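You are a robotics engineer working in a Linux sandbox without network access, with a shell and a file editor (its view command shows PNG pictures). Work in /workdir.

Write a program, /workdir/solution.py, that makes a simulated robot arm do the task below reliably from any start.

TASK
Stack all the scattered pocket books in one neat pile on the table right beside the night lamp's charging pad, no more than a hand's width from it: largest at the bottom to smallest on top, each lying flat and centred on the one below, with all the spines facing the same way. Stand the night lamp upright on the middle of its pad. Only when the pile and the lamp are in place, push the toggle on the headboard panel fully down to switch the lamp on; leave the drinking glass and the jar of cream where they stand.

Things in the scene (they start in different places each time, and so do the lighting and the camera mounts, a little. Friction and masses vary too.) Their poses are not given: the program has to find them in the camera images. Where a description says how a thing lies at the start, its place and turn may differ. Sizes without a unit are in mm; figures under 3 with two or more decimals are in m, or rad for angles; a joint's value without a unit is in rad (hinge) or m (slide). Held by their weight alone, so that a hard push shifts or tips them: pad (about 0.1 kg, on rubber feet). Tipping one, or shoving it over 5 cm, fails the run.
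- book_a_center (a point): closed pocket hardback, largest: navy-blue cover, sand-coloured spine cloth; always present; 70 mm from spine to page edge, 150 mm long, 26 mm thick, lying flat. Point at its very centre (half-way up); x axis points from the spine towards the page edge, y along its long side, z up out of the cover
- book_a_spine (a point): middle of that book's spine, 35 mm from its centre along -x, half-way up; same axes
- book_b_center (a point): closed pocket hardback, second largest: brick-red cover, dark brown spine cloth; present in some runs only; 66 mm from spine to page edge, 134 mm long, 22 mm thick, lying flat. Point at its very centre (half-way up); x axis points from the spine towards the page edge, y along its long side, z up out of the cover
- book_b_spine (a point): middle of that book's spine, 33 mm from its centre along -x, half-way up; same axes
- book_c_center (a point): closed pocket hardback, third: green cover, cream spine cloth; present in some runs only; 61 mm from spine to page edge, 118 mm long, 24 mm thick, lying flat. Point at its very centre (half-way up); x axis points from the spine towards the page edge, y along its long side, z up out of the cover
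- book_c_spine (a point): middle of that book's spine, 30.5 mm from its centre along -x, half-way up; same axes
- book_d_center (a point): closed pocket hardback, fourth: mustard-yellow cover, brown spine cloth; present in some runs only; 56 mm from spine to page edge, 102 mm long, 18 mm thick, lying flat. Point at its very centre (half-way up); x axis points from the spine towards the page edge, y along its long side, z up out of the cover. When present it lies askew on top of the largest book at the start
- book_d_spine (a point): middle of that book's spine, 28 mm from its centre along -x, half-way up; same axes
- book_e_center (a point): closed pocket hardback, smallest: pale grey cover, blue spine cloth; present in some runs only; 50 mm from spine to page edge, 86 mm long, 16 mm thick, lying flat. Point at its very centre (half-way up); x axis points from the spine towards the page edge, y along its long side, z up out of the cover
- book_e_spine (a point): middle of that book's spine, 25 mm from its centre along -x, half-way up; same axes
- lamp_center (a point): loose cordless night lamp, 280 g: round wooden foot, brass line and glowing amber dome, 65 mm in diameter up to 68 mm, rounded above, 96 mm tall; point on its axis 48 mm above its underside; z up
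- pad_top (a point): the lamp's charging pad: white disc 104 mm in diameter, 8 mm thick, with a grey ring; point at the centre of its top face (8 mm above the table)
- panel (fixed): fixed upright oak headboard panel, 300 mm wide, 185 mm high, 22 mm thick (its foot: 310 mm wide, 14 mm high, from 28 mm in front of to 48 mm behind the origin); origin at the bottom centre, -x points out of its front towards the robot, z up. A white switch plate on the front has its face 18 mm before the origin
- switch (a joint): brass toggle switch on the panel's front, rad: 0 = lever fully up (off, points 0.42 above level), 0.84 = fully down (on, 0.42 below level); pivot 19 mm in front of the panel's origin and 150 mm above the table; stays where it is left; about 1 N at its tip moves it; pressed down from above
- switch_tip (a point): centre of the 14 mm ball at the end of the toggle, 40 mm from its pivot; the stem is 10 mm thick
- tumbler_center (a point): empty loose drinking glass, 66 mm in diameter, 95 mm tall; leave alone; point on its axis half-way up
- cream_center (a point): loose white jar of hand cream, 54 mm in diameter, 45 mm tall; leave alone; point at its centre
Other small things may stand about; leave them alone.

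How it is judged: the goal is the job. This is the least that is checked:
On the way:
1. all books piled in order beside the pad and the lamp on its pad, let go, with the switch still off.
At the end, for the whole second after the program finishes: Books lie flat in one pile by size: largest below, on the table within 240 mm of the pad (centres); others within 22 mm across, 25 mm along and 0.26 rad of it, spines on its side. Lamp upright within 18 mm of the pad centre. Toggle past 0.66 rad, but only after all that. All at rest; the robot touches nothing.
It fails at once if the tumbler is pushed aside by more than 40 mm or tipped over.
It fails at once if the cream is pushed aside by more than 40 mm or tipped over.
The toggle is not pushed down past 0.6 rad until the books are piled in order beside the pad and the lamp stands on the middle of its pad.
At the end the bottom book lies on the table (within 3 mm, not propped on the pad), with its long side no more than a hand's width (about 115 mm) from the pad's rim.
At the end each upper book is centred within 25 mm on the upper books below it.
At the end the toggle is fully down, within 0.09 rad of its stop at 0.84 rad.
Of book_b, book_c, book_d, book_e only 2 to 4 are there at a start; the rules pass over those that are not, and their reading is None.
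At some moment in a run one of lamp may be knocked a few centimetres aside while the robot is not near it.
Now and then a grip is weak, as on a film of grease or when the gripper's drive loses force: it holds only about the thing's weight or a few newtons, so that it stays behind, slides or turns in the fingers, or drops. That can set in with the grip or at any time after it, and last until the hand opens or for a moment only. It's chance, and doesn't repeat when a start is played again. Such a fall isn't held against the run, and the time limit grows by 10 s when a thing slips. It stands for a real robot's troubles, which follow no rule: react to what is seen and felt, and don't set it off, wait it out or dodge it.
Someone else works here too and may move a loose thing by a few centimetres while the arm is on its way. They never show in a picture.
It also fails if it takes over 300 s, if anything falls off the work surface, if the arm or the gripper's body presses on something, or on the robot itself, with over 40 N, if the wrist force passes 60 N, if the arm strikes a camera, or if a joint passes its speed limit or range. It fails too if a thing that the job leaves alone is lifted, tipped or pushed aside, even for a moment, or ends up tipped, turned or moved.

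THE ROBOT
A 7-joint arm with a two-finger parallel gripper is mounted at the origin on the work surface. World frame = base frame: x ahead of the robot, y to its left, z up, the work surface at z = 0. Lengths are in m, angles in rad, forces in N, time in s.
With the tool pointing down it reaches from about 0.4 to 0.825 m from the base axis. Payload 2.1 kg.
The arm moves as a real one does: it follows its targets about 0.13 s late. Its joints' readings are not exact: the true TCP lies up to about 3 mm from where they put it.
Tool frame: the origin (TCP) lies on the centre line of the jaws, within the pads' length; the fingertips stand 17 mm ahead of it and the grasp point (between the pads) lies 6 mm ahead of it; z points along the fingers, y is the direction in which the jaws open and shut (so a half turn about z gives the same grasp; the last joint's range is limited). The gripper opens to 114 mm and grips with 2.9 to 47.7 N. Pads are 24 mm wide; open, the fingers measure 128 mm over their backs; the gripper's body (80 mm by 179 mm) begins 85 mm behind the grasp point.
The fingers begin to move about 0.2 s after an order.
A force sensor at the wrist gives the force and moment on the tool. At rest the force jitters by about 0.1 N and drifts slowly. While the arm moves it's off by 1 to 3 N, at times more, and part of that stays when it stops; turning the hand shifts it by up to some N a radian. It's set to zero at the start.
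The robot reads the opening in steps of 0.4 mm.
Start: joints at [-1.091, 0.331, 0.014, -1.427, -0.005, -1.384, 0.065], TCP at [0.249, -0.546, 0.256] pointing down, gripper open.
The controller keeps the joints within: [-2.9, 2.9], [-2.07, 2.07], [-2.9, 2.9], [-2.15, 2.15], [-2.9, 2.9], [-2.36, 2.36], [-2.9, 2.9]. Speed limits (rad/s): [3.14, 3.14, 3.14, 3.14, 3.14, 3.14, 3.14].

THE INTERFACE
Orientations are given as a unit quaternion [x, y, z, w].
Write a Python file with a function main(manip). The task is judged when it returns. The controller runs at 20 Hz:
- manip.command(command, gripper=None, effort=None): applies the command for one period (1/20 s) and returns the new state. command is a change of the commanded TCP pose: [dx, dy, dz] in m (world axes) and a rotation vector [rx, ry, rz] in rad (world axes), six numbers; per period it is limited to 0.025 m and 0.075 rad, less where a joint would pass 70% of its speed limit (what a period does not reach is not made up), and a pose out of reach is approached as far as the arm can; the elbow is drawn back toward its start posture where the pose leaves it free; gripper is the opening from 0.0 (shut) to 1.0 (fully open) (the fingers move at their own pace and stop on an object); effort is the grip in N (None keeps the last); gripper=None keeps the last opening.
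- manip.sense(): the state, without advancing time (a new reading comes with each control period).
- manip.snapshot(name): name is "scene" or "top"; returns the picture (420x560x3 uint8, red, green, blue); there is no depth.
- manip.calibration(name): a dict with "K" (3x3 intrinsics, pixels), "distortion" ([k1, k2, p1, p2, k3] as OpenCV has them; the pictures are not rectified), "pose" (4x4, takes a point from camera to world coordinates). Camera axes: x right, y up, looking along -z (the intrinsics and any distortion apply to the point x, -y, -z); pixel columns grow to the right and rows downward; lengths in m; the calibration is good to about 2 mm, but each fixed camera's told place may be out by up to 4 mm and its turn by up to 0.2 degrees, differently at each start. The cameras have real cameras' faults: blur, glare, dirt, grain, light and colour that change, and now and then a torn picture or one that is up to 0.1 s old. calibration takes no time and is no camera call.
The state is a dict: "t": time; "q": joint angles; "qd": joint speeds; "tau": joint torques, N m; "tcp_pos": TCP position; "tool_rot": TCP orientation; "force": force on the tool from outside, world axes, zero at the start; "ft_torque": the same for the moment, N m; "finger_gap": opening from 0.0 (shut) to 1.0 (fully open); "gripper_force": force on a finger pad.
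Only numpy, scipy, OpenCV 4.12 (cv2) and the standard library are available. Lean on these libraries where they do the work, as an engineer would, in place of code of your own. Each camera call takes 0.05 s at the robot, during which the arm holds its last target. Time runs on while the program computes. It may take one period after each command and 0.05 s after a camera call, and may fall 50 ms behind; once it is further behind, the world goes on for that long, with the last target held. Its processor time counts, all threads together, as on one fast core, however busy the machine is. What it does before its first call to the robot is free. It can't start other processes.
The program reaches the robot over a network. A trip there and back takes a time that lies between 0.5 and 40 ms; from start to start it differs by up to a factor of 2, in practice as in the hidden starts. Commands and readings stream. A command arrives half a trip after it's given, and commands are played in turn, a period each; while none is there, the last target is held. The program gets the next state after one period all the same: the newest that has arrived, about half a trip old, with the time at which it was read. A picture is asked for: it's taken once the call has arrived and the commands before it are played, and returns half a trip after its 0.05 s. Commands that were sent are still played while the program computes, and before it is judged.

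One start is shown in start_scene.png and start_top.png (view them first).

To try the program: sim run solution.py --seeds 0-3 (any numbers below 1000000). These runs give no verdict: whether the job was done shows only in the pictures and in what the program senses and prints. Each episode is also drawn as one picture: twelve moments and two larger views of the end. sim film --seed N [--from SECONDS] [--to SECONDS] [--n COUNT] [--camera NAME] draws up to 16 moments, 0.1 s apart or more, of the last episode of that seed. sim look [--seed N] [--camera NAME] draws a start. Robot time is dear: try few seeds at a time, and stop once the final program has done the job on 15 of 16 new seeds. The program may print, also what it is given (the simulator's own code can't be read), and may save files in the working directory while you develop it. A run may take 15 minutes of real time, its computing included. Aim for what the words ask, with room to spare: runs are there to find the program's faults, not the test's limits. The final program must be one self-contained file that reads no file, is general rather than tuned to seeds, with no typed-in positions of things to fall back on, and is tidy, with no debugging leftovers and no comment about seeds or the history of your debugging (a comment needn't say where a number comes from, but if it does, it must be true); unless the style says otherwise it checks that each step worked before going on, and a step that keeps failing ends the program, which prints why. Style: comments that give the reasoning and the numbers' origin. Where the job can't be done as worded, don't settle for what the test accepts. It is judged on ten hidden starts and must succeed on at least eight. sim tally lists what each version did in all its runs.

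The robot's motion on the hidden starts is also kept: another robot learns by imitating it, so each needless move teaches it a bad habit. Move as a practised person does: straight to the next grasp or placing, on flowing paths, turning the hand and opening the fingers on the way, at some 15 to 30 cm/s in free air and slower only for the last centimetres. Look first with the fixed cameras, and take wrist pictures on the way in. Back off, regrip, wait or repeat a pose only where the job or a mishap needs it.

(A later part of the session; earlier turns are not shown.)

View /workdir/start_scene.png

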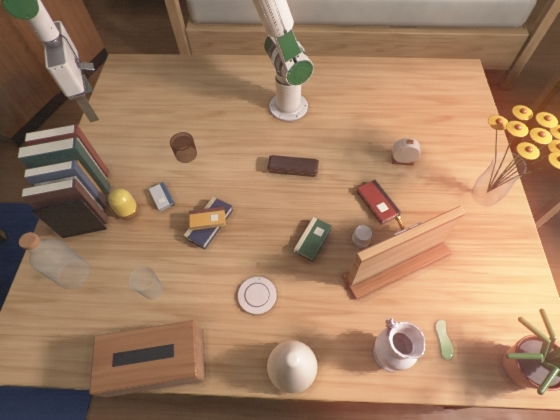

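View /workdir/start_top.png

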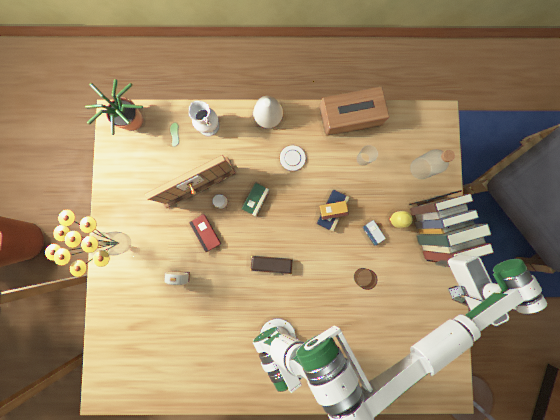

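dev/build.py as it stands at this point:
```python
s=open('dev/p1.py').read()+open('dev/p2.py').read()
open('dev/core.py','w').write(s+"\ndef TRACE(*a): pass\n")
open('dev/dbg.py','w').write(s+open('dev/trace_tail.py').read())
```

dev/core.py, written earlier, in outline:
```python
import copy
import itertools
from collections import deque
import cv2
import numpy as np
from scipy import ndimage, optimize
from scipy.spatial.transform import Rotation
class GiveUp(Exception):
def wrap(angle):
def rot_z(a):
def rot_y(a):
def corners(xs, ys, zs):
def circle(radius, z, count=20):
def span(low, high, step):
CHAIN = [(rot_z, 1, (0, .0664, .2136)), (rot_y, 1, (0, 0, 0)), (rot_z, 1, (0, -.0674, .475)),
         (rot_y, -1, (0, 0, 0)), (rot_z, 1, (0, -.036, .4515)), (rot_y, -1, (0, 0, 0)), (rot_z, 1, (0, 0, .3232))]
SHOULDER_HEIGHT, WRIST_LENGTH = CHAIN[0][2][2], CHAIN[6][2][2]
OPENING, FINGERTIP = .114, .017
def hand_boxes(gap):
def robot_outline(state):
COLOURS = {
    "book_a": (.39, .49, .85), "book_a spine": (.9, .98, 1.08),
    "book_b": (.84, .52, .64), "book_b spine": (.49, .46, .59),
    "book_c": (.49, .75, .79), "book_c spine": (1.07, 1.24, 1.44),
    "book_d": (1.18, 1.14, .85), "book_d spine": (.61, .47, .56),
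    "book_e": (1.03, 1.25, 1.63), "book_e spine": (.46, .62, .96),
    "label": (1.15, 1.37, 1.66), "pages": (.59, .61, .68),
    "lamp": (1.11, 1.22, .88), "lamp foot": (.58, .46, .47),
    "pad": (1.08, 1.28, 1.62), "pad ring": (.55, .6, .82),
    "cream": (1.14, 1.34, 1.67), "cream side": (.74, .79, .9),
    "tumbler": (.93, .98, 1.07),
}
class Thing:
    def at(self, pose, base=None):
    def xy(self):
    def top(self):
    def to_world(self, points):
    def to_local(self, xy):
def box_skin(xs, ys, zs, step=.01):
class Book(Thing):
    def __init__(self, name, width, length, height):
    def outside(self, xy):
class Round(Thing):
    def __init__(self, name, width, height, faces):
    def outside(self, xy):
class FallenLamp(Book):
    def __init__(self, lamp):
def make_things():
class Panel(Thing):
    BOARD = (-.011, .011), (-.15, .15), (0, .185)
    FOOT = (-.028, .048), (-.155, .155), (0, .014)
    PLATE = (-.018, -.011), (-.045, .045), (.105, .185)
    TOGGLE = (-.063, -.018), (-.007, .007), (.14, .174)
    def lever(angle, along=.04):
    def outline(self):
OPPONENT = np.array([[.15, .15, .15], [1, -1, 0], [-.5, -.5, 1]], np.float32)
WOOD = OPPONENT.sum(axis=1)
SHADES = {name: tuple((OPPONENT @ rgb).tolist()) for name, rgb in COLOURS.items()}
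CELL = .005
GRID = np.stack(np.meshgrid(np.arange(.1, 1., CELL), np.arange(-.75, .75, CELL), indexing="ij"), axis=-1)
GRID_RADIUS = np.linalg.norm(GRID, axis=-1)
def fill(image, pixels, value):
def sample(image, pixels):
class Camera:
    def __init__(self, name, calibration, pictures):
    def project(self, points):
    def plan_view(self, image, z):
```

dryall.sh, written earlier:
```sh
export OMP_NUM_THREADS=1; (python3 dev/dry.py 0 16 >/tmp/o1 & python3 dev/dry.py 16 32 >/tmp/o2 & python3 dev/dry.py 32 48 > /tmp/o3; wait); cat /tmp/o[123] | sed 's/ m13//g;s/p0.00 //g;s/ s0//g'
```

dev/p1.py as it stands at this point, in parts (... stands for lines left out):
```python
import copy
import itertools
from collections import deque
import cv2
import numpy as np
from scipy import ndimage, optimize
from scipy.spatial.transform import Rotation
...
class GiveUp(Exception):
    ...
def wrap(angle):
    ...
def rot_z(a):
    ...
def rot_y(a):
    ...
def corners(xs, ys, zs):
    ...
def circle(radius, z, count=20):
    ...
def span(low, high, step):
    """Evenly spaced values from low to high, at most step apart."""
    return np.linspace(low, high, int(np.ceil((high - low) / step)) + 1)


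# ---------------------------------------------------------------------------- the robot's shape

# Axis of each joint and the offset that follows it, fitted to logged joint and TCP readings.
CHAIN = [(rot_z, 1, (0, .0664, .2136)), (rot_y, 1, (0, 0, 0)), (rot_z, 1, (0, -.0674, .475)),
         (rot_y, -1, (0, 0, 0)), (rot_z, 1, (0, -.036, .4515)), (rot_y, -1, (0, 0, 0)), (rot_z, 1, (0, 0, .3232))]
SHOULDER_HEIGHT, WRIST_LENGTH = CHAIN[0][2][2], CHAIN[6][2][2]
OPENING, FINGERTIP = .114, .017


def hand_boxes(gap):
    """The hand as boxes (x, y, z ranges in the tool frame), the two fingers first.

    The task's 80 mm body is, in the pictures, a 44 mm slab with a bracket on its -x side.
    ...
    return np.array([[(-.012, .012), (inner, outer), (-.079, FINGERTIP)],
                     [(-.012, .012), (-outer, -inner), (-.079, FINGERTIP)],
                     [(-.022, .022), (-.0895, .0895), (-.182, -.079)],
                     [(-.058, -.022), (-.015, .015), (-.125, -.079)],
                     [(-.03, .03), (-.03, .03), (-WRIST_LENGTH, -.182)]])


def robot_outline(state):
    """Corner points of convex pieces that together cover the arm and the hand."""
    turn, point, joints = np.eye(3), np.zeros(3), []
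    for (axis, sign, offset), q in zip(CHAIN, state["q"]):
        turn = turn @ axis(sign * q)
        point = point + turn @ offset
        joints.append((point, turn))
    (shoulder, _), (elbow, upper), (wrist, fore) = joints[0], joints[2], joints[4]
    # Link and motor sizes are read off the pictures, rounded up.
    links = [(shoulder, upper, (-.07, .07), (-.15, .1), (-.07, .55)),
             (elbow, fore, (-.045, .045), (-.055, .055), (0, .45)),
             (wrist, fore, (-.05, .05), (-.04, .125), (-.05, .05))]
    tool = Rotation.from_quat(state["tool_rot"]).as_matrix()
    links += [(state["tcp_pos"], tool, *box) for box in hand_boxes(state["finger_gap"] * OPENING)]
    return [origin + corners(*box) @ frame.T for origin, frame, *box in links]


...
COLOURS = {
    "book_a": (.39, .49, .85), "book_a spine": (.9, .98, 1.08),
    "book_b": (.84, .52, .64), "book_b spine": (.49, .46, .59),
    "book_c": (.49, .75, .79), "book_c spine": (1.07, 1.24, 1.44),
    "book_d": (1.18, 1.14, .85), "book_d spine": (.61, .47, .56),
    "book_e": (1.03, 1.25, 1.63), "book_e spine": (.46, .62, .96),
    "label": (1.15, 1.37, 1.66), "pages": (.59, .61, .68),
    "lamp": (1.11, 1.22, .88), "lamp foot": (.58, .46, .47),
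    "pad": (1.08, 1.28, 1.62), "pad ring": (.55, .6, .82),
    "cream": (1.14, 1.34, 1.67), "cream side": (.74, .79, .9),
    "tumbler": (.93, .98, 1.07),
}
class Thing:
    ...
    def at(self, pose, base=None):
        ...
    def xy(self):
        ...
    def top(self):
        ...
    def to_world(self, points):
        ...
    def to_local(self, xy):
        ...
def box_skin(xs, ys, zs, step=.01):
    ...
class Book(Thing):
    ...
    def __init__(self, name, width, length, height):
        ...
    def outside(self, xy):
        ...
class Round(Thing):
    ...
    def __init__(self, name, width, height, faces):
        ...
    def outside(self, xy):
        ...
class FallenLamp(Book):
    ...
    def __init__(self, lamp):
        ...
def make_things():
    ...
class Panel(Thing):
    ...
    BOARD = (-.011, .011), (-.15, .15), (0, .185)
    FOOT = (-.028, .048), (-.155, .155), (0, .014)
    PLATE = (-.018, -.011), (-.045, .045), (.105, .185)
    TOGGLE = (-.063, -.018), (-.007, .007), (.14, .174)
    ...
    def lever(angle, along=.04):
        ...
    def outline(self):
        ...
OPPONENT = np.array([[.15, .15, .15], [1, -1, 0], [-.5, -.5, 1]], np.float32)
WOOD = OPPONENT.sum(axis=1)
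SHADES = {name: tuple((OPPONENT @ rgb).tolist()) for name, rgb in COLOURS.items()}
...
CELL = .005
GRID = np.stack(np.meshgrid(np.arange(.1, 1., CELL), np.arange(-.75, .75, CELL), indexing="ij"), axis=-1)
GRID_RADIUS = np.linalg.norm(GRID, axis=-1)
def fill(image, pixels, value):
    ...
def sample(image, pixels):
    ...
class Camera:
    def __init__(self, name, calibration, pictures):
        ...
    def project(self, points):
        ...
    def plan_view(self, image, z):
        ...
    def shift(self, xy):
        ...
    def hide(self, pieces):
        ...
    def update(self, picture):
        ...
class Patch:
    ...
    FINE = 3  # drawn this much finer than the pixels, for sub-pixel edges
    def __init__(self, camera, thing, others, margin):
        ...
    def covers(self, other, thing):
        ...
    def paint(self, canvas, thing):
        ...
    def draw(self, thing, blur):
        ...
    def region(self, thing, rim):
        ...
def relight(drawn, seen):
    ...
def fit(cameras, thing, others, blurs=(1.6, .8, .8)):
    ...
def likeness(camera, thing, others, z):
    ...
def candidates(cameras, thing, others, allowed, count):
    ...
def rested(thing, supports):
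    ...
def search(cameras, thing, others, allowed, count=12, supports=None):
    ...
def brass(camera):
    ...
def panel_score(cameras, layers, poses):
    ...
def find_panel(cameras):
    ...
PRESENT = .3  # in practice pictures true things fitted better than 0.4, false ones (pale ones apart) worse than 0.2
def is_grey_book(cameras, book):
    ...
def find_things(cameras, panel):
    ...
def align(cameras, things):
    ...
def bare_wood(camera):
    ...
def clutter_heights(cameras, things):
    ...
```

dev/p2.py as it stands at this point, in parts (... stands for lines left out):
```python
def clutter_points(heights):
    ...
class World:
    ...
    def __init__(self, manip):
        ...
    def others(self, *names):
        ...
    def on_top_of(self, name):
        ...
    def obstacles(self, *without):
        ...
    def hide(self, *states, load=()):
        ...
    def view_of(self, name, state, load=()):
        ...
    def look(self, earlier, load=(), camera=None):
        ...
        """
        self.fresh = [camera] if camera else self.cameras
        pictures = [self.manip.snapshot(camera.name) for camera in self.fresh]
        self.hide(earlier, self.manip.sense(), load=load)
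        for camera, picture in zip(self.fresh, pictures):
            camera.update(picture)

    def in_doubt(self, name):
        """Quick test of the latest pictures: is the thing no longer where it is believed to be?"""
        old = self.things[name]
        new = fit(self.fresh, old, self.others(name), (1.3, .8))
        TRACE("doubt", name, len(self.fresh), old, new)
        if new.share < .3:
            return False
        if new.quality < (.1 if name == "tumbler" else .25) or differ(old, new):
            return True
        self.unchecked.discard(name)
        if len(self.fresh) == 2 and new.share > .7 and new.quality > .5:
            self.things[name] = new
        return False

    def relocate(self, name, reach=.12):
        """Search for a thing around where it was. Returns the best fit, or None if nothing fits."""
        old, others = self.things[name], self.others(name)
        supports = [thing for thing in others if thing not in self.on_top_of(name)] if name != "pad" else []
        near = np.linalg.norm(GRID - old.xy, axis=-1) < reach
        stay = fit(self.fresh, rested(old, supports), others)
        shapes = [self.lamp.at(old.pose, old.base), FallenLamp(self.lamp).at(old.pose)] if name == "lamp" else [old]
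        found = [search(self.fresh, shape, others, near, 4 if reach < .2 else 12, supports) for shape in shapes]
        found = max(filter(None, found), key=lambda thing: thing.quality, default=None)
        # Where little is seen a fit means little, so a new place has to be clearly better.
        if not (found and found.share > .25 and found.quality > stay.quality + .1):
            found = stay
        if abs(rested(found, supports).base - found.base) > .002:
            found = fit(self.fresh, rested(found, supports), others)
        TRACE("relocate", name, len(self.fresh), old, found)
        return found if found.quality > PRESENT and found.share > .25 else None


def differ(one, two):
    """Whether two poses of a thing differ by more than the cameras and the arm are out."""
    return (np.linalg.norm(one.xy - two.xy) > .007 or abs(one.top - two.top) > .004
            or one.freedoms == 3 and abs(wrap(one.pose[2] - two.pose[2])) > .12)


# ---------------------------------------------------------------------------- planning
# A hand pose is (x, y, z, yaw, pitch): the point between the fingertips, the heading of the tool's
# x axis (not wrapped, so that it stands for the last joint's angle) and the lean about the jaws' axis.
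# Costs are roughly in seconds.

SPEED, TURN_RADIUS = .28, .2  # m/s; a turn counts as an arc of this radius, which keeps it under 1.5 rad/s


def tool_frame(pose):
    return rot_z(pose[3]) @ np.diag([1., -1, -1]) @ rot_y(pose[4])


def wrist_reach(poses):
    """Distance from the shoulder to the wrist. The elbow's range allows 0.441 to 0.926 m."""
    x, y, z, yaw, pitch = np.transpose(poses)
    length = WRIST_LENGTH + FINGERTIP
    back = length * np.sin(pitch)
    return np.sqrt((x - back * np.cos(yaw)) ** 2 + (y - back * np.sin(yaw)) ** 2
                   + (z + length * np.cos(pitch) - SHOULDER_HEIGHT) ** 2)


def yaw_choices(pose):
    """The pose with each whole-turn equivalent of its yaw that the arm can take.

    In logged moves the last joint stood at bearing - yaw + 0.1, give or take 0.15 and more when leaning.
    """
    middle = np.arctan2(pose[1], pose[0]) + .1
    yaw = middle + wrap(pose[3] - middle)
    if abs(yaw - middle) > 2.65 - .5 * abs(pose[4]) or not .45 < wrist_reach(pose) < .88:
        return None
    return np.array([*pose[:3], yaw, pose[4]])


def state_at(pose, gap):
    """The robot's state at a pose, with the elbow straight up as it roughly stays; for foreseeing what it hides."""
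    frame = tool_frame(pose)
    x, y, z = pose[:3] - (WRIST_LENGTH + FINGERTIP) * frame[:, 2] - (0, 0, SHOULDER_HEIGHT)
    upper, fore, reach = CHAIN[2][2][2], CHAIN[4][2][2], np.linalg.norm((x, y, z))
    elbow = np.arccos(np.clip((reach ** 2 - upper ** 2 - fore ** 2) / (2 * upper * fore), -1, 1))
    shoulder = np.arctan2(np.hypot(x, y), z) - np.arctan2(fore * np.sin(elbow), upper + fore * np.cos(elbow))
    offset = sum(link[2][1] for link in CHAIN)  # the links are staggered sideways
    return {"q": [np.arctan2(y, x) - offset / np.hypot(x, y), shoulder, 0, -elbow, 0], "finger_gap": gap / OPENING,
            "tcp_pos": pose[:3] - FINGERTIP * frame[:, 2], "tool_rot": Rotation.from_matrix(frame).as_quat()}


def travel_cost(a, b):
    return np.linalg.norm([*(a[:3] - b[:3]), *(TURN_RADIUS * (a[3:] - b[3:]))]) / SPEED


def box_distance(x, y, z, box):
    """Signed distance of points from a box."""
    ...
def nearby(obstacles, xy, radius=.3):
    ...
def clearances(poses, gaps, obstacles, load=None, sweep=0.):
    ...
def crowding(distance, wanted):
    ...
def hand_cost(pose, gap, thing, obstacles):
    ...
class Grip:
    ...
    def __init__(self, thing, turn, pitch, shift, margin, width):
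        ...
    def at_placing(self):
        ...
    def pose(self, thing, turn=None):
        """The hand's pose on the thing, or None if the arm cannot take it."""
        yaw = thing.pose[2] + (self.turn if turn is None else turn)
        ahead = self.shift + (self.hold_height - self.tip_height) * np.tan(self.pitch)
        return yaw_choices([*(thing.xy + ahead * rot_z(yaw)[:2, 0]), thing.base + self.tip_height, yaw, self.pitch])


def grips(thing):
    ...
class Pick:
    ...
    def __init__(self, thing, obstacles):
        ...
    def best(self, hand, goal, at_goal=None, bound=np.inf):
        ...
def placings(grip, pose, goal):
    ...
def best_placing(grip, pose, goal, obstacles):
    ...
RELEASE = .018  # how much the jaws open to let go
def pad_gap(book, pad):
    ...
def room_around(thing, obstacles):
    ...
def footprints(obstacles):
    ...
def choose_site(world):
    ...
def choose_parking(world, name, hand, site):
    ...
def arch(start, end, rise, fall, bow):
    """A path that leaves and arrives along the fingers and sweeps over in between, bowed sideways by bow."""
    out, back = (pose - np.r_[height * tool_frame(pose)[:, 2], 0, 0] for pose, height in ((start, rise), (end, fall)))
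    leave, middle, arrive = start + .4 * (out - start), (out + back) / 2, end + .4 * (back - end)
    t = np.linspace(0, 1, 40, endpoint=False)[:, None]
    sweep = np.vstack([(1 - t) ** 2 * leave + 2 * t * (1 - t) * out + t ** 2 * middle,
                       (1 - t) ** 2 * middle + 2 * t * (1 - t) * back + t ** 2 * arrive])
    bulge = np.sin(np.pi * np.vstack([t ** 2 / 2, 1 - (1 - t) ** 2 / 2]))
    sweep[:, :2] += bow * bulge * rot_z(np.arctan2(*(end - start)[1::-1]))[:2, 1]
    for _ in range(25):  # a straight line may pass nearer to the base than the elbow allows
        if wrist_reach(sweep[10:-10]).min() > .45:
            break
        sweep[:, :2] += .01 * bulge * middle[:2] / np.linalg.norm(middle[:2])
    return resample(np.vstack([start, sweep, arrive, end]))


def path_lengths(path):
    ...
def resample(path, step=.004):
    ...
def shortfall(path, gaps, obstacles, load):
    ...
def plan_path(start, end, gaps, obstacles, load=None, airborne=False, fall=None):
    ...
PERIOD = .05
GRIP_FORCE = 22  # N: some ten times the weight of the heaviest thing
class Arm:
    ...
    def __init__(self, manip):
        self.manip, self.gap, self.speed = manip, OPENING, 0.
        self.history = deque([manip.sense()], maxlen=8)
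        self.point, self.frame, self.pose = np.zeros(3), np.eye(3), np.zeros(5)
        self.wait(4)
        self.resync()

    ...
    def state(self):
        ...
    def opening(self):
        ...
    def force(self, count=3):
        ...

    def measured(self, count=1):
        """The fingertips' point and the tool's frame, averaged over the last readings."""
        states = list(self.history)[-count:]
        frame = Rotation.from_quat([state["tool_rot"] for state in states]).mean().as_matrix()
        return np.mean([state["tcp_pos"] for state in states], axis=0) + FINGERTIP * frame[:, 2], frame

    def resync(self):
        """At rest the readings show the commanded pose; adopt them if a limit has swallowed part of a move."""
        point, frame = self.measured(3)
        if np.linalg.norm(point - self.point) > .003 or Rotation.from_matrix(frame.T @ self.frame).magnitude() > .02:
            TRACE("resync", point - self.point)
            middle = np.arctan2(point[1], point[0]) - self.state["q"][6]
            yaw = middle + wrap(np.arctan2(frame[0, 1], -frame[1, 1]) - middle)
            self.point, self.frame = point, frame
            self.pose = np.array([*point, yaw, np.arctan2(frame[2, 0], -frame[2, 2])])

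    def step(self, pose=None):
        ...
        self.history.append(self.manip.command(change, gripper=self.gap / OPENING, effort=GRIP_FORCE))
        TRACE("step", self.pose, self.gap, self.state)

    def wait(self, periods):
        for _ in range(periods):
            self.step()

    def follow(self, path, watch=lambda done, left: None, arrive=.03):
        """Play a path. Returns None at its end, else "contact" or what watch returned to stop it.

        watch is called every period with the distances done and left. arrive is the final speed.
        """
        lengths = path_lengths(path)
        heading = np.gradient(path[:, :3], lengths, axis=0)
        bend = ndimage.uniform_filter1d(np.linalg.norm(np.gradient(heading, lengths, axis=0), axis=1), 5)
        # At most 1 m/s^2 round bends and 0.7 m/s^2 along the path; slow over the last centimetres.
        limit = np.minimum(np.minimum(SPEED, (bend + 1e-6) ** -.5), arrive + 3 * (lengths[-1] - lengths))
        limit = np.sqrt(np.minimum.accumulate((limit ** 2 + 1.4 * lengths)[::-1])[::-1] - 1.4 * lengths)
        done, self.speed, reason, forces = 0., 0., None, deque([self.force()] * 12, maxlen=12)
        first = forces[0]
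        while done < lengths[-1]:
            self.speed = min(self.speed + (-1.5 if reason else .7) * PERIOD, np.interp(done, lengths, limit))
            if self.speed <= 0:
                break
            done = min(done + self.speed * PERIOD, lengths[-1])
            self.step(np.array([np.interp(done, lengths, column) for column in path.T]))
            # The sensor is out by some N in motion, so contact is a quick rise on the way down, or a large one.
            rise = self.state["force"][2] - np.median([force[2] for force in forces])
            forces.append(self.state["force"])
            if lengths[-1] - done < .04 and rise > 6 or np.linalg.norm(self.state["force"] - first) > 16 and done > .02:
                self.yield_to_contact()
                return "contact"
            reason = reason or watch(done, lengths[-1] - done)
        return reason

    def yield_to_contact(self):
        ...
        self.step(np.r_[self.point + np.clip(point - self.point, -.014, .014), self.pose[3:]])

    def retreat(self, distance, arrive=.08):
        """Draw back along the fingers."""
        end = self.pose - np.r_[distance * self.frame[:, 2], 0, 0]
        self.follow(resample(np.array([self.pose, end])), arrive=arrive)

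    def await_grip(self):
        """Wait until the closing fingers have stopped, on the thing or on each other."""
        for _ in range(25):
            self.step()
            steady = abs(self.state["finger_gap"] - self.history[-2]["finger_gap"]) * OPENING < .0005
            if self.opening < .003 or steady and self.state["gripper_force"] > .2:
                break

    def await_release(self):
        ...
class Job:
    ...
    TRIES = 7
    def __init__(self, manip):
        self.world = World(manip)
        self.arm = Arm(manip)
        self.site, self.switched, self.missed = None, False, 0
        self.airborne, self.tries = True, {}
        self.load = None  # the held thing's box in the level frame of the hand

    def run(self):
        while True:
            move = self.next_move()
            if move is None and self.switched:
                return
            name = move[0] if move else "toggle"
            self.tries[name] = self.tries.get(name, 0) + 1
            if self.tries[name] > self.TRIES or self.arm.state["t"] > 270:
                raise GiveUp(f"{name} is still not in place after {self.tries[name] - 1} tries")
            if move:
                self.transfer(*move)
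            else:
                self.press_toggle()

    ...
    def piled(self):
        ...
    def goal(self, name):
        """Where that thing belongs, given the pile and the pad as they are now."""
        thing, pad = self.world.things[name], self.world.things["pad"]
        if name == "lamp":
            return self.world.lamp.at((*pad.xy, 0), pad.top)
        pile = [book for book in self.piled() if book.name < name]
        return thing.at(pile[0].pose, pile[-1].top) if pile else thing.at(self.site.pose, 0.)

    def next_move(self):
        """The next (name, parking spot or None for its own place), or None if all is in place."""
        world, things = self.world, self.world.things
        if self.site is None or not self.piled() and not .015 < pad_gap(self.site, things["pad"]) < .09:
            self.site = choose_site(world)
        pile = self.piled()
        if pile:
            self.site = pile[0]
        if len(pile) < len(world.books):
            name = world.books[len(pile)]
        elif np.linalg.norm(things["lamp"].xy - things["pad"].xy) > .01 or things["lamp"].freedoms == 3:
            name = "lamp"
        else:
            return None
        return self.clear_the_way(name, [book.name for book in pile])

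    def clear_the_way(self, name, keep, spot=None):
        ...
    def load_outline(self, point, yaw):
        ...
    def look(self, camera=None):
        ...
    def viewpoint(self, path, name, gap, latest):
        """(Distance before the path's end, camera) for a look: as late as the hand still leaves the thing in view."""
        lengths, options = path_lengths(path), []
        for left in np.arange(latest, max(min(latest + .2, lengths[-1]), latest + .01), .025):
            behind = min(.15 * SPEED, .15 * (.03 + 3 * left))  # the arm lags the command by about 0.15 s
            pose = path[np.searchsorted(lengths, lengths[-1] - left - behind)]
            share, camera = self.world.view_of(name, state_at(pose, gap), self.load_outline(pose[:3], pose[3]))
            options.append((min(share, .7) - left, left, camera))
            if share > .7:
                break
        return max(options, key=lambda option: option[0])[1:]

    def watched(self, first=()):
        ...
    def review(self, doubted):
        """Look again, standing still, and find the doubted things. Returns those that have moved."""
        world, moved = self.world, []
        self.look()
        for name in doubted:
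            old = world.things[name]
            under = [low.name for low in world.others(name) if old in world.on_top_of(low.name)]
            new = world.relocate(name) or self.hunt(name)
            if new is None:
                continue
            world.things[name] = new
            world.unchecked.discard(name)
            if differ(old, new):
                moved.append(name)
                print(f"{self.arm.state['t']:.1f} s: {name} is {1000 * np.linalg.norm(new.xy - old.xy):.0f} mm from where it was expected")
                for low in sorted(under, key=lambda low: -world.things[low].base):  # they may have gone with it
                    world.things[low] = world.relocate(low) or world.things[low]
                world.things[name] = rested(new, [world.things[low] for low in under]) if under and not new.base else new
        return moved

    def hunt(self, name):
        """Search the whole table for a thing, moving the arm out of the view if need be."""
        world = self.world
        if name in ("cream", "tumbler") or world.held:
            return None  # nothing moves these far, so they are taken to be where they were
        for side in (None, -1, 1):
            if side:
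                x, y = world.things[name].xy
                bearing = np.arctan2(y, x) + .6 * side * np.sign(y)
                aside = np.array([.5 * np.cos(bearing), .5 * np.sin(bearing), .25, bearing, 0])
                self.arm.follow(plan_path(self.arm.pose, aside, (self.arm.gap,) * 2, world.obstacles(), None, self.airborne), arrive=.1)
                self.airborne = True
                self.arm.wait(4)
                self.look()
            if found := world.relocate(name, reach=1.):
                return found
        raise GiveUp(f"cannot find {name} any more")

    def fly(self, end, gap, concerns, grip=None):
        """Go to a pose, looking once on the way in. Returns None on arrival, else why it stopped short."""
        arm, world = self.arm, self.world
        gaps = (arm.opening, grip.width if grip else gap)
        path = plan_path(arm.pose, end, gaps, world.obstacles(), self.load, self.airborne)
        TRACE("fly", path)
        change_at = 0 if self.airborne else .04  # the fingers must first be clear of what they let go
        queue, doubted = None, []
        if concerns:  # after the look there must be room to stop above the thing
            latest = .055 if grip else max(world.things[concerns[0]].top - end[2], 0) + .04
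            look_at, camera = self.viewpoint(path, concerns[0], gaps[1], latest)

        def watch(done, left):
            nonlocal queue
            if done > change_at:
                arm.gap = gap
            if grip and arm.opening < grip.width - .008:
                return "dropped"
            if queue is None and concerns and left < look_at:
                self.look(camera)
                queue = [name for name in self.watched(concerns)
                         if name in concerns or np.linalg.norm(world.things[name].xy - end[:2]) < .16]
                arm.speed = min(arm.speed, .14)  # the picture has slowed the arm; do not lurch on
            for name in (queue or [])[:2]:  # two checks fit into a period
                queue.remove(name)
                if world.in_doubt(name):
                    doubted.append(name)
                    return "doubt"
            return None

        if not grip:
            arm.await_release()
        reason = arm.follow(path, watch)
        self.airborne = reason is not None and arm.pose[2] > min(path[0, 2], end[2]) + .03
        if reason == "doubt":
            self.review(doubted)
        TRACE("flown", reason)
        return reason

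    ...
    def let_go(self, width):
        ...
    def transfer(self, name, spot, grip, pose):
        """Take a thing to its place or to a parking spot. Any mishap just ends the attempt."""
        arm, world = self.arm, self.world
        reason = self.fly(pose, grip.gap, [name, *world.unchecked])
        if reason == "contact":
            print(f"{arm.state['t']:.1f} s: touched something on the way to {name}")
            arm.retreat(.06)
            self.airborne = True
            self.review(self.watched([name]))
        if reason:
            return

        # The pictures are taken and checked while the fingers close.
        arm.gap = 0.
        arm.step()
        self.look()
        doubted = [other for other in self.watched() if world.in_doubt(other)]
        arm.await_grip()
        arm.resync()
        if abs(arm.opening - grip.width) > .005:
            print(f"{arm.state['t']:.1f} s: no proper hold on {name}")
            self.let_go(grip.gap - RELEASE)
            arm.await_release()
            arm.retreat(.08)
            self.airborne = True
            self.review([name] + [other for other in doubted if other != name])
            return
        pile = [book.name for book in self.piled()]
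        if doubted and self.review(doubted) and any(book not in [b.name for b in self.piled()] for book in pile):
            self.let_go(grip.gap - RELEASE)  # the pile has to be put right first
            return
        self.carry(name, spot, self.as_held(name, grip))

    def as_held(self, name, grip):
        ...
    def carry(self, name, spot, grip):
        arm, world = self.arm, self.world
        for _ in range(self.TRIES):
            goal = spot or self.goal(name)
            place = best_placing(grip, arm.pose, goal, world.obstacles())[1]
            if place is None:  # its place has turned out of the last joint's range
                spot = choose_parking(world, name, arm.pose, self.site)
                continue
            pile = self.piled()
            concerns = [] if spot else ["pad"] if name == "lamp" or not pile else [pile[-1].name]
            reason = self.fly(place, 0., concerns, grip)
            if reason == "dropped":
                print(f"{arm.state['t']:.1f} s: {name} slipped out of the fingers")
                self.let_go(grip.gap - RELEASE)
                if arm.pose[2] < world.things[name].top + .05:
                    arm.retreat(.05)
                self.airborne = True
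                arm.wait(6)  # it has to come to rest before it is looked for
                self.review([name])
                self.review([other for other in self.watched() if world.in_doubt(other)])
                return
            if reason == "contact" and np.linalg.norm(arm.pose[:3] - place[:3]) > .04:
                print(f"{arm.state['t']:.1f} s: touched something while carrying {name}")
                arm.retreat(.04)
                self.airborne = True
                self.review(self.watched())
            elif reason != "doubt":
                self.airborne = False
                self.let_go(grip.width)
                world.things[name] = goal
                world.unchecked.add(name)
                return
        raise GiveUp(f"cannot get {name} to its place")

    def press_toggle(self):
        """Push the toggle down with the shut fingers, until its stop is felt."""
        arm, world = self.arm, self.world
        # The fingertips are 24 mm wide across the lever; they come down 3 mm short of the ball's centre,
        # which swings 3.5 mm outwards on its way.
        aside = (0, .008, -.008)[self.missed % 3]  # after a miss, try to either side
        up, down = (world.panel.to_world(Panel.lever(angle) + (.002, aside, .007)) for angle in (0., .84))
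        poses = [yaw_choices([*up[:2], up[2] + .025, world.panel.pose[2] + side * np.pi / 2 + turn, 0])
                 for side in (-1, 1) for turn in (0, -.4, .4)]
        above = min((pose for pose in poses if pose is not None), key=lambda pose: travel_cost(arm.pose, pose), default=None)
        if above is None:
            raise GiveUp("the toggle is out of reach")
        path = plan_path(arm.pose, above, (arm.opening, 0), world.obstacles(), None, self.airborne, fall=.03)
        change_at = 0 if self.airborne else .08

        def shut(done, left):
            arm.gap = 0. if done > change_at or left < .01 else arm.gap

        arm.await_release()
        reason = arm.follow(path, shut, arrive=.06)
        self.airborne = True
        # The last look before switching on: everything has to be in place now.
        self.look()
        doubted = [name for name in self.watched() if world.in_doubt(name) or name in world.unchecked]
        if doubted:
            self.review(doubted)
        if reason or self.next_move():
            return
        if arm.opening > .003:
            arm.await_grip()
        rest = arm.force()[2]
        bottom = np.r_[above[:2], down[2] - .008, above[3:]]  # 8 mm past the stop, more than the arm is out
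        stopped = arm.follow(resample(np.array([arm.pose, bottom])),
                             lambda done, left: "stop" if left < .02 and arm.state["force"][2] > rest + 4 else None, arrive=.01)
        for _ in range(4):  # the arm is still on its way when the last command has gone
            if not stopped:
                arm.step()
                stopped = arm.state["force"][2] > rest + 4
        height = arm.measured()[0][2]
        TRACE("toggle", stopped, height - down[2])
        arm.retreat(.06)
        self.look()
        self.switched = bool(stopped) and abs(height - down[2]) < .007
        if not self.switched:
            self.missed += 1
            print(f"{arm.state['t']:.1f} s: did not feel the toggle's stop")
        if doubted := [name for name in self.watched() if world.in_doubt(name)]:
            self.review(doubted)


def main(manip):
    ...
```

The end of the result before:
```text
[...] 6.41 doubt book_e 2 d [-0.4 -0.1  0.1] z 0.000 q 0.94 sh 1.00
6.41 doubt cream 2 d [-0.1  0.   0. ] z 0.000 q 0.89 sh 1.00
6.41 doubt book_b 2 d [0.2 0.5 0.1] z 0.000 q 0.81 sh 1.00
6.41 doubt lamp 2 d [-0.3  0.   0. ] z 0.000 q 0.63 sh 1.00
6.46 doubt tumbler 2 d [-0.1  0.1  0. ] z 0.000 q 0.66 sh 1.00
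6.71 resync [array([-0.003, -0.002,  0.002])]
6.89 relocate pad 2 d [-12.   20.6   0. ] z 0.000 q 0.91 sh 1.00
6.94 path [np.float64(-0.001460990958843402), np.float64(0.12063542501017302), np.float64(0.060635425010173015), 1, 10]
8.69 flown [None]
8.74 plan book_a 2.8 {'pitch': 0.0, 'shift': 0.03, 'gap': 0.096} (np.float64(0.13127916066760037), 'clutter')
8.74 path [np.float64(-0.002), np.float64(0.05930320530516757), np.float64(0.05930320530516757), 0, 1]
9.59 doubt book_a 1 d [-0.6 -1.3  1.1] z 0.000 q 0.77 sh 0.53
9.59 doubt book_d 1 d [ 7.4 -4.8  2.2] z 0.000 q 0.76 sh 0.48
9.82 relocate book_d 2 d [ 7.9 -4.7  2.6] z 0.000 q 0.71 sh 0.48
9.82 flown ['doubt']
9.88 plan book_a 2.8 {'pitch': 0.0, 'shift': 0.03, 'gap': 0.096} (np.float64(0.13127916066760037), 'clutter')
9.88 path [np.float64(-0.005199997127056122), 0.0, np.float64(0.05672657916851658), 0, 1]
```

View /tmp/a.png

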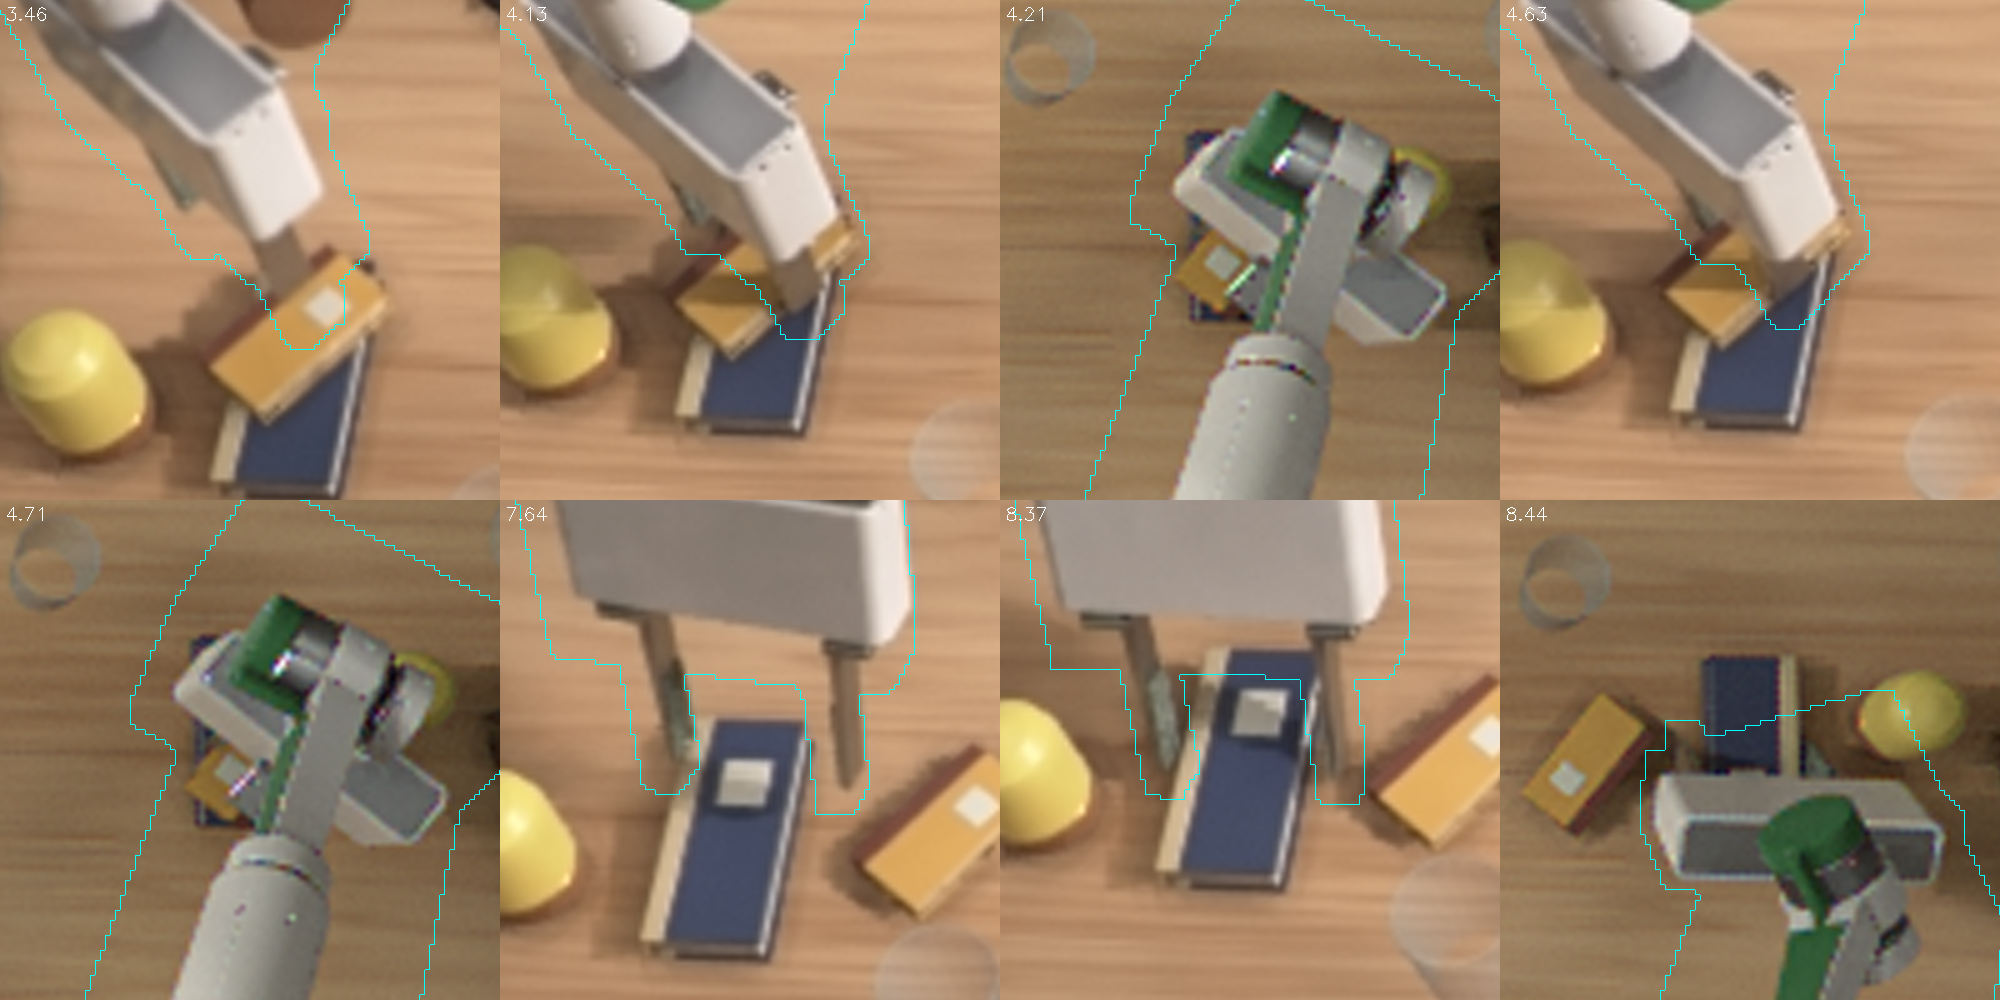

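```bash
cd /workdir; python3 - <<'E'
s=open('dev/p1.py').read()
def rep(a,b):
    global s
    assert s.count(a)>=1,a
    s=s.replace(a,b)
rep('''def robot_outline(state):
    """Corner points of convex pieces that together cover the arm and the hand."""
    turn, point, joints = np.eye(3), np.zeros(3), []
    for (axis, sign, offset), q in zip(CHAIN, state["q"]):
        turn = turn @ axis(sign * q)
        point = point + turn @ offset
        joints.append((point, turn))
    (shoulder, _), (elbow, upper), (wrist, fore) = joints[0], joints[2], joints[4]
''','''def link_frames(joints):
    """(Far end, axes) of the link after each joint; the last is the tool's, which is half a turn on."""
    axes, point, frames = np.eye(3), np.zeros(3), []
    for (turn, sign, offset), q in zip(CHAIN, joints):
        axes = axes @ turn(sign * q)
        point = point + axes @ offset
        frames.append((point, axes))
    return frames[:-1] + [(point, axes @ rot_z(np.pi))]


def robot_outline(state):
    """Corner points of convex pieces that together cover the arm and the hand."""
    (shoulder, _), _, (elbow, upper), _, (wrist, fore), _, tool = link_frames(state["q"])
''')
rep('''    tool = Rotation.from_quat(state["tool_rot"]).as_matrix()
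    links += [(state["tcp_pos"], tool, *box)''','''    links += [(*tool, *box)''')
rep("SHOULDER_HEIGHT, WRIST_LENGTH = CHAIN[0][2][2], CHAIN[6][2][2]\n","SHOULDER_HEIGHT, UPPER_ARM, FOREARM, WRIST_LENGTH = (link[2][2] for link in CHAIN[::2])\nSTAGGER = sum(link[2][1] for link in CHAIN)  # how far the wrist is to the side of the shoulder's plane\nSTART_JOINTS = (-1.091, .331, .014, -1.427, -.005, -1.384, .065)  # from the task\n")
open('dev/p1.py','w').write(s)
s=open('dev/p2.py').read()
i=s.index("def wrist_reach");j=s.index("def travel_cost")
s=s[:i]+'''def joints_at(poses):
    """The joint angles at hand poses, with the elbow straight up, where the controller roughly keeps it."""
    x, y, z, yaw, pitch = np.transpose(poses)
    length = WRIST_LENGTH + FINGERTIP
    x, y = x - length * np.sin(pitch) * np.cos(yaw), y - length * np.sin(pitch) * np.sin(yaw)
    out, up = np.hypot(x, y), z + length * np.cos(pitch) - SHOULDER_HEIGHT
    elbow = np.arccos(np.clip((out ** 2 + up ** 2 - UPPER_ARM ** 2 - FOREARM ** 2) / (2 * UPPER_ARM * FOREARM), -1, 1))
    shoulder = np.arctan2(out, up) - np.arctan2(FOREARM * np.sin(elbow), UPPER_ARM + FOREARM * np.cos(elbow))
    base = np.arctan2(y, x) - STAGGER / out
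    # The wrist's three joints are the Euler angles of the tool in the forearm's frame.
    sin, cos, turn = np.sin(shoulder + elbow), np.cos(shoulder + elbow), yaw - base
    ahead, aside, down = np.sin(pitch) * np.cos(turn), np.sin(pitch) * np.sin(turn), np.cos(pitch)
    last = np.arctan2(-np.sin(turn) * sin, down * np.cos(turn) * sin + np.sin(pitch) * cos)
    return np.transpose([base, shoulder, 0 * x, -elbow, np.arctan2(aside, ahead * cos + down * sin),
                         -np.arccos(np.clip(ahead * sin - down * cos, -1, 1)), wrap(last + turn) - turn])


ELBOW_LIMIT = 2.11  # of 2.15 rad


def within_range(pose):
    """The pose with the whole turns of its yaw that suit the last joint, or None if the arm cannot take it."""
    *_, elbow, roll, bend, last = joints_at(pose)
    # The last joint goes to 2.9 rad; the rest is kept for the elbow's sway. A straight elbow or wrist is singular.
    if abs(wrap(last)) > 2.66 or not .6 < -elbow < ELBOW_LIMIT or not .35 < -bend < 2.25 or abs(roll) > 1.4:
        return None
    return np.add(pose, (0, 0, 0, last - wrap(last), 0))


'''+s[j:]
rep("yaw_choices(","within_range(")
rep("if wrist_reach(sweep[10:-10]).min() > .45:","if joints_at(sweep[10:-10])[:, 3].min() > -ELBOW_LIMIT:")
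rep("state_at(pose, gap)",'{"q": joints_at(pose), "finger_gap": gap / OPENING}')
rep('''        self.point, self.frame, self.pose = np.zeros(3), np.eye(3), np.zeros(5)
        self.wait(4)
        self.resync()
''','''        tcp, frame = link_frames(START_JOINTS)[-1]
        self.adopt(tcp + FINGERTIP * frame[:, 2], frame)
        self.step()
        self.resync(.008)
''')
i=s.index("    def resync");j=s.index("    def step(")
s=s[:i]+'''    def adopt(self, point, frame):
        middle = np.arctan2(point[1], point[0]) - self.state["q"][6]
        yaw = middle + wrap(np.arctan2(frame[0, 1], -frame[1, 1]) - middle)
        self.point, self.frame = point, frame
        self.pose = np.array([*point, yaw, np.arctan2(frame[2, 0], -frame[2, 2])])

    def resync(self, slack=.0045):
        """At rest the readings show the commanded pose; adopt them if a limit has swallowed part of a move."""
        point, frame = self.measured(2)
        TRACE("offset", point - self.point, Rotation.from_matrix(frame @ self.frame.T).as_rotvec())
        if np.linalg.norm(point - self.point) > slack or Rotation.from_matrix(frame.T @ self.frame).magnitude() > .03:
            TRACE("resync", point - self.point)
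            self.adopt(point, frame)

'''+s[j:]
i=s.index("    def follow");j=s.index("    def await_grip")
s=s[:i]+'''    def follow(self, path, watch=lambda done, left: None, arrive=.025, careful=.03, guarded=True):
        """Play a path. Returns None at its end, else "contact", "astray" or what watch returned to stop it.

        watch is called every period with the distances done and left. arrive is the final speed, and
        careful the length of the last stretch, on which the fingers might land on something.
        """
        lengths = path_lengths(path)
        left = lengths[-1] - lengths
        heading = np.gradient(path[:, :3], lengths, axis=0)
        bend = ndimage.uniform_filter1d(np.linalg.norm(np.gradient(heading, lengths, axis=0), axis=1), 5)
        joint_rate = np.abs(np.gradient(joints_at(path), lengths, axis=0)).max(axis=1)
        # At most 1 m/s^2 round bends, 1.7 rad/s in a joint (the controller cuts in at 2.2) and 0.7 m/s^2 along
        # the path. A finger that landed on a book at 0.1 m/s pressed with 40 N before the arm could react.
        limit = np.min([np.full_like(left, SPEED), (bend + 1e-6) ** -.5, 1.7 / (joint_rate + 1e-6),
                        np.where(left < careful, np.minimum(arrive + 2.2 * left, max(arrive, .09)), SPEED)], axis=0)
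        limit = np.sqrt(np.minimum.accumulate((limit ** 2 + 1.4 * lengths)[::-1])[::-1] - 1.4 * lengths)
        done, self.speed, reason, pushes = 0., 0., None, deque([self.force()[2]] * 12, maxlen=12)
        worst = 0
        while done < lengths[-1]:
            self.speed = min(self.speed + (-1.5 if reason else .7) * PERIOD, np.interp(done, lengths, limit))
            if self.speed <= 0:
                break
            done = min(done + self.speed * PERIOD, lengths[-1])
            self.step(np.array([np.interp(done, lengths, column) for column in path.T]))
            # The sensor is out by some N in motion, so contact is a quick rise on the way down, or a large force.
            force = self.state["force"]
            landed = lengths[-1] - done < careful + .01 and force[2] > np.median(pushes) + 6
            pushes.append(force[2])
            if guarded and (landed or done > .02 and np.linalg.norm(force) > 16):
                self.yield_to_contact()
                return "contact"
            off = np.linalg.norm(path[:, :3] - self.measured()[0], axis=1).min()
            worst = max(worst, off)
            reason = reason or ("astray" if guarded and done > .02 and off > .012 else watch(done, lengths[-1] - done))
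        TRACE("off", worst)
        if reason == "astray":
            self.wait(6)
            self.resync()
        return reason

    def yield_to_contact(self):
        """The command runs ahead of the arm; take it back to where the arm is, so that it stops pushing."""
        point = self.measured()[0]
        self.step(np.r_[self.point + np.clip(point - self.point, -.014, .014), self.pose[3:]])

    def retreat(self, distance):
        """Draw back along the fingers and come to rest."""
        end = self.pose - np.r_[distance * self.frame[:, 2], 0, 0]
        self.follow(resample(np.array([self.pose, end])), arrive=.06, careful=.005, guarded=False)

'''+s[j:]
rep("        reason = arm.follow(path, watch)\n","        reason = arm.follow(path, watch, careful=.03 if grip else latest - .03)\n")
rep('''        if concerns:  # after the look there must be room to stop above the thing
            latest = .055 if grip else max(world.things[concerns[0]].top - end[2], 0) + .04
''','''        # After the look there must be room to stop above the thing.
        latest = .055 if grip else world.things[concerns[0]].top - end[2] + .04
        if concerns:
''')
rep('elif reason != "doubt":','elif reason in (None, "contact"):')
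# doubt
i=s.index("    def in_doubt");j=s.index("    def relocate")
s=s[:i]+'''    def in_doubt(self, name, aimed_at=False):
        """Quick test of the latest pictures: is the thing no longer about where it is believed to be?

        Small differences just update the belief, unless the hand is already aimed at the thing.
        """
        old = self.things[name]
        new = fit(self.fresh, old, self.others(name), (1.3, .8))
        TRACE("doubt", name, len(self.fresh), old, new)
        if new.share < .3:
            return False
        # A half-hidden book in the hand's shadow has been fitted 10 mm wrong; one in full view, 3 mm.
        noise = np.interp(new.share, (.45, .75), (.013, .006))
        if new.quality < (.1 if name == "tumbler" else .25) or differ(old, new, noise if aimed_at else .013):
            return True
        self.unchecked.discard(name)
        if new.share > .7 and new.quality > .5 and (len(self.fresh) == 2 or differ(old, new, noise)):
            self.things[name] = new
        return False

'''+s[j:]
i=s.index("def differ");j=s.index("# ---------------------------------------------------------------------------- planning")
s=s[:i]+'''def differ(one, two, by):
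    """Whether two poses of a thing differ by more than a distance, at its middle or through a turn."""
    return (np.linalg.norm(one.xy - two.xy) > by or abs(one.top - two.top) > .004
            or one.freedoms == 3 and .055 * abs(wrap(one.pose[2] - two.pose[2])) > by)


'''+s[j:]
rep("if differ(old, new):","if differ(old, new, .008):")
rep("                if world.in_doubt(name):\n                    doubted","                if world.in_doubt(name, aimed_at=name == concerns[0]):\n                    doubted")
rep('''        # The pictures are taken''','''        pile = self.piled()
        # The pictures are taken''')
rep('''        pile = [book.name for book in self.piled()]
        if doubted and self.review(doubted) and any(book not in [b.name for b in self.piled()] for book in pile):
''','''        if doubted:
            self.review(doubted)
        if len(self.piled()) < len(pile):
''')
rep('''        self.switched''' if False else '''        pile = [book for book in self.piled() if book.name < name]
''','''        pile = [book for book in self.piled() if book.name < name]
        if not pile and not .015 < pad_gap(self.site, pad) < .09:  # the pad has been moved
            self.site = choose_site(self.world)
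''')
rep('''        if self.site is None or not self.piled() and not .015 < pad_gap(self.site, things["pad"]) < .09:
            self.site = choose_site(world)
''','')
rep("self.site, self.switched, self.missed = None, False, 0","self.site, self.switched, self.missed = choose_site(self.world), False, 0")
rep("arm.follow(path, shut, arrive=.06)","arm.follow(path, shut, arrive=.06, careful=.01)")
rep("self.airborne), arrive=.1)","self.airborne), arrive=.06, careful=.005)")
open('dev/p2.py','w').write(s)
E
python3 dev/build.py; python3 - <<'E'
import sys,pickle;sys.path.insert(0,'dev')
from core import *
np.set_printoptions(precision=3,suppress=True)
print(link_frames(START_JOINTS)[-1])
for k in('15f455d8','167774d7'):
    S=[a for t,c,kk,*a in pickle.load(open(f'runs/{k}.pkl','rb'))[0] if kk=='step'];E=[]
    for a in S:
        s=a[2];f=Rotation.from_quat(s['tool_rot']).as_matrix()
        e=joints_at([*(s['tcp_pos']+.017*f[:,2]),np.arctan2(f[0,1],-f[1,1]),np.arctan2(f[2,0],-f[2,2])])-s['q'];E.append(wrap(e))
    print(np.abs(E).max(0))
E
bash dev/dryall.sh | grep -E "GIVE|\[|P.*P|\{[1-9]"; sim run dev/dbg.py --seeds 4,14,38
```

```text
(array([ 0.249, -0.546,  0.255]), array([[ 0.416, -0.909, -0.   ],
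       [-0.909, -0.416,  0.   ],
       [-0.   ,  0.   , -1.   ]]))
[0.166 0.037 0.184 0.071 0.169 0.054 0.147]
[0.201 0.039 0.277 0.091 0.157 0.062 0.105]
0 dP b(s15)[F book_d 9] c(p-0.15) d{0 0.06 0.06} e p gap 53 L 5.6 t 0.22 0.17
5 dP{1 0.07 0.07} a{0 0.06 0.06} b c(p0.60) d{2 0.07 0.07} e p gap 45 L 7.0 t 0.09 0.51
9 dP a(p0.30) b c(p-0.15) d e p{0 0.10 0.13}{2 0.12 0.12} gap 45 L 7.6 t 0.90 0.36
10 dP(p0.30){5 0.07 0.07} a b c d(p0.30) e p gap 45 L 6.5 t 0.98 0.32
11 dP a b(p-0.30)[F book_e 12] c(s-15)[F clutter 12] d e p gap 45 L 6.6 t 0.12 0.26
16 a(p-0.15) b c p{1 0.08 0.14} gap 45 L 4.3 t 0.08 0.16
17 dP a(p-0.15) b(p-0.15) d e p{1 0.10 0.10} gap 45 L 5.2 t 0.10 0.12
18 dP a b c d{1 0.11 0.11} e p gap 45 L 6.9 t 0.07 0.15
21 dP a[F book_b 12] b(p0.15) c d e p gap 30 L 6.3 t 0.10 0.16
22 dP a b(p-0.30) c d{1 0.06 0.06} e(p-0.15) p gap 45 L 6.4 t 0.09 0.12
26 dP a b{1 0.07 0.07} c d e p gap 30 L 6.9 t 0.07 0.24
28 dP a(p-0.60){38 0.08 0.08} b(p-0.30){3 0.08 0.08} c(p0.30) d(p0.15) e(p0.15){0 0.09 0.09} p gap 45 L 7.5 t 0.18 1.24
31 dP(p0.15){1 0.07 0.07} a b(p-0.15) c d e(p-0.15) p gap 45 L 6.9 t 0.17 0.16
33 dP a b c d e p{1 0.08 0.11} gap 45 L 6.7 t 0.09 0.14
34 a b(p-0.30 s30)[B panel 9] e p gap 45 L 4.4 t 0.03 0.25
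38 dP(p-0.15) a(p0.45){2 0.11 0.11} b(p-0.30) c d{1 0.06 0.06} e(s0) p gap 45 L 7.4 t 0.61 0.35
40 dP a c d{1 0.06 0.06} p gap 45 L 3.5 t 0.16 0.22
seed 4: ran (37.88 s, 2.14 s of it while the program computed)
  peaks (forces smoothed over 0.04 s; joint_speed as a share of its limit): {'wrist_N': 8.35, 'joint_speed': 0.6}
  printed:
    done: books piled, lamp on its pad, switch on
    KEY 15f455d8
seed 14: ran (56.9 s, 2.58 s of it while the program computed)
  peaks (forces smoothed over 0.04 s; joint_speed as a share of its limit): {'wrist_N': 9.57, 'joint_speed': 0.43}; upsets: ['lamp knocked at 23.0 s']
  printed:
    23.8 s: lamp is 74 mm from where it was expected
    29.1 s: book_d is 7 mm from where it was expected
    46.6 s: lamp is 14 mm from where it was expected
    done: books piled, lamp on its pad, switch on
    KEY 17b14ad3
seed 38: ran (53.64 s, 3.42 s of it while the program computed)
  peaks (forces smoothed over 0.04 s; joint_speed as a share of its limit): {'wrist_N': 8.94, 'joint_speed': 0.59}; upsets: ['pad was moved 34 mm at 9.3 s']
  printed:
    14.1 s: pad is 34 mm from where it was expected
    done: books piled, lamp on its pad, switch on
    KEY 165d2809
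seed 4 drawn, picture: /workdir/pics/film_57_4.png
seed 14 drawn, picture: /workdir/pics/film_57_14.png
seed 38 drawn, picture: /workdir/pics/film_57_38.png
3 run
```

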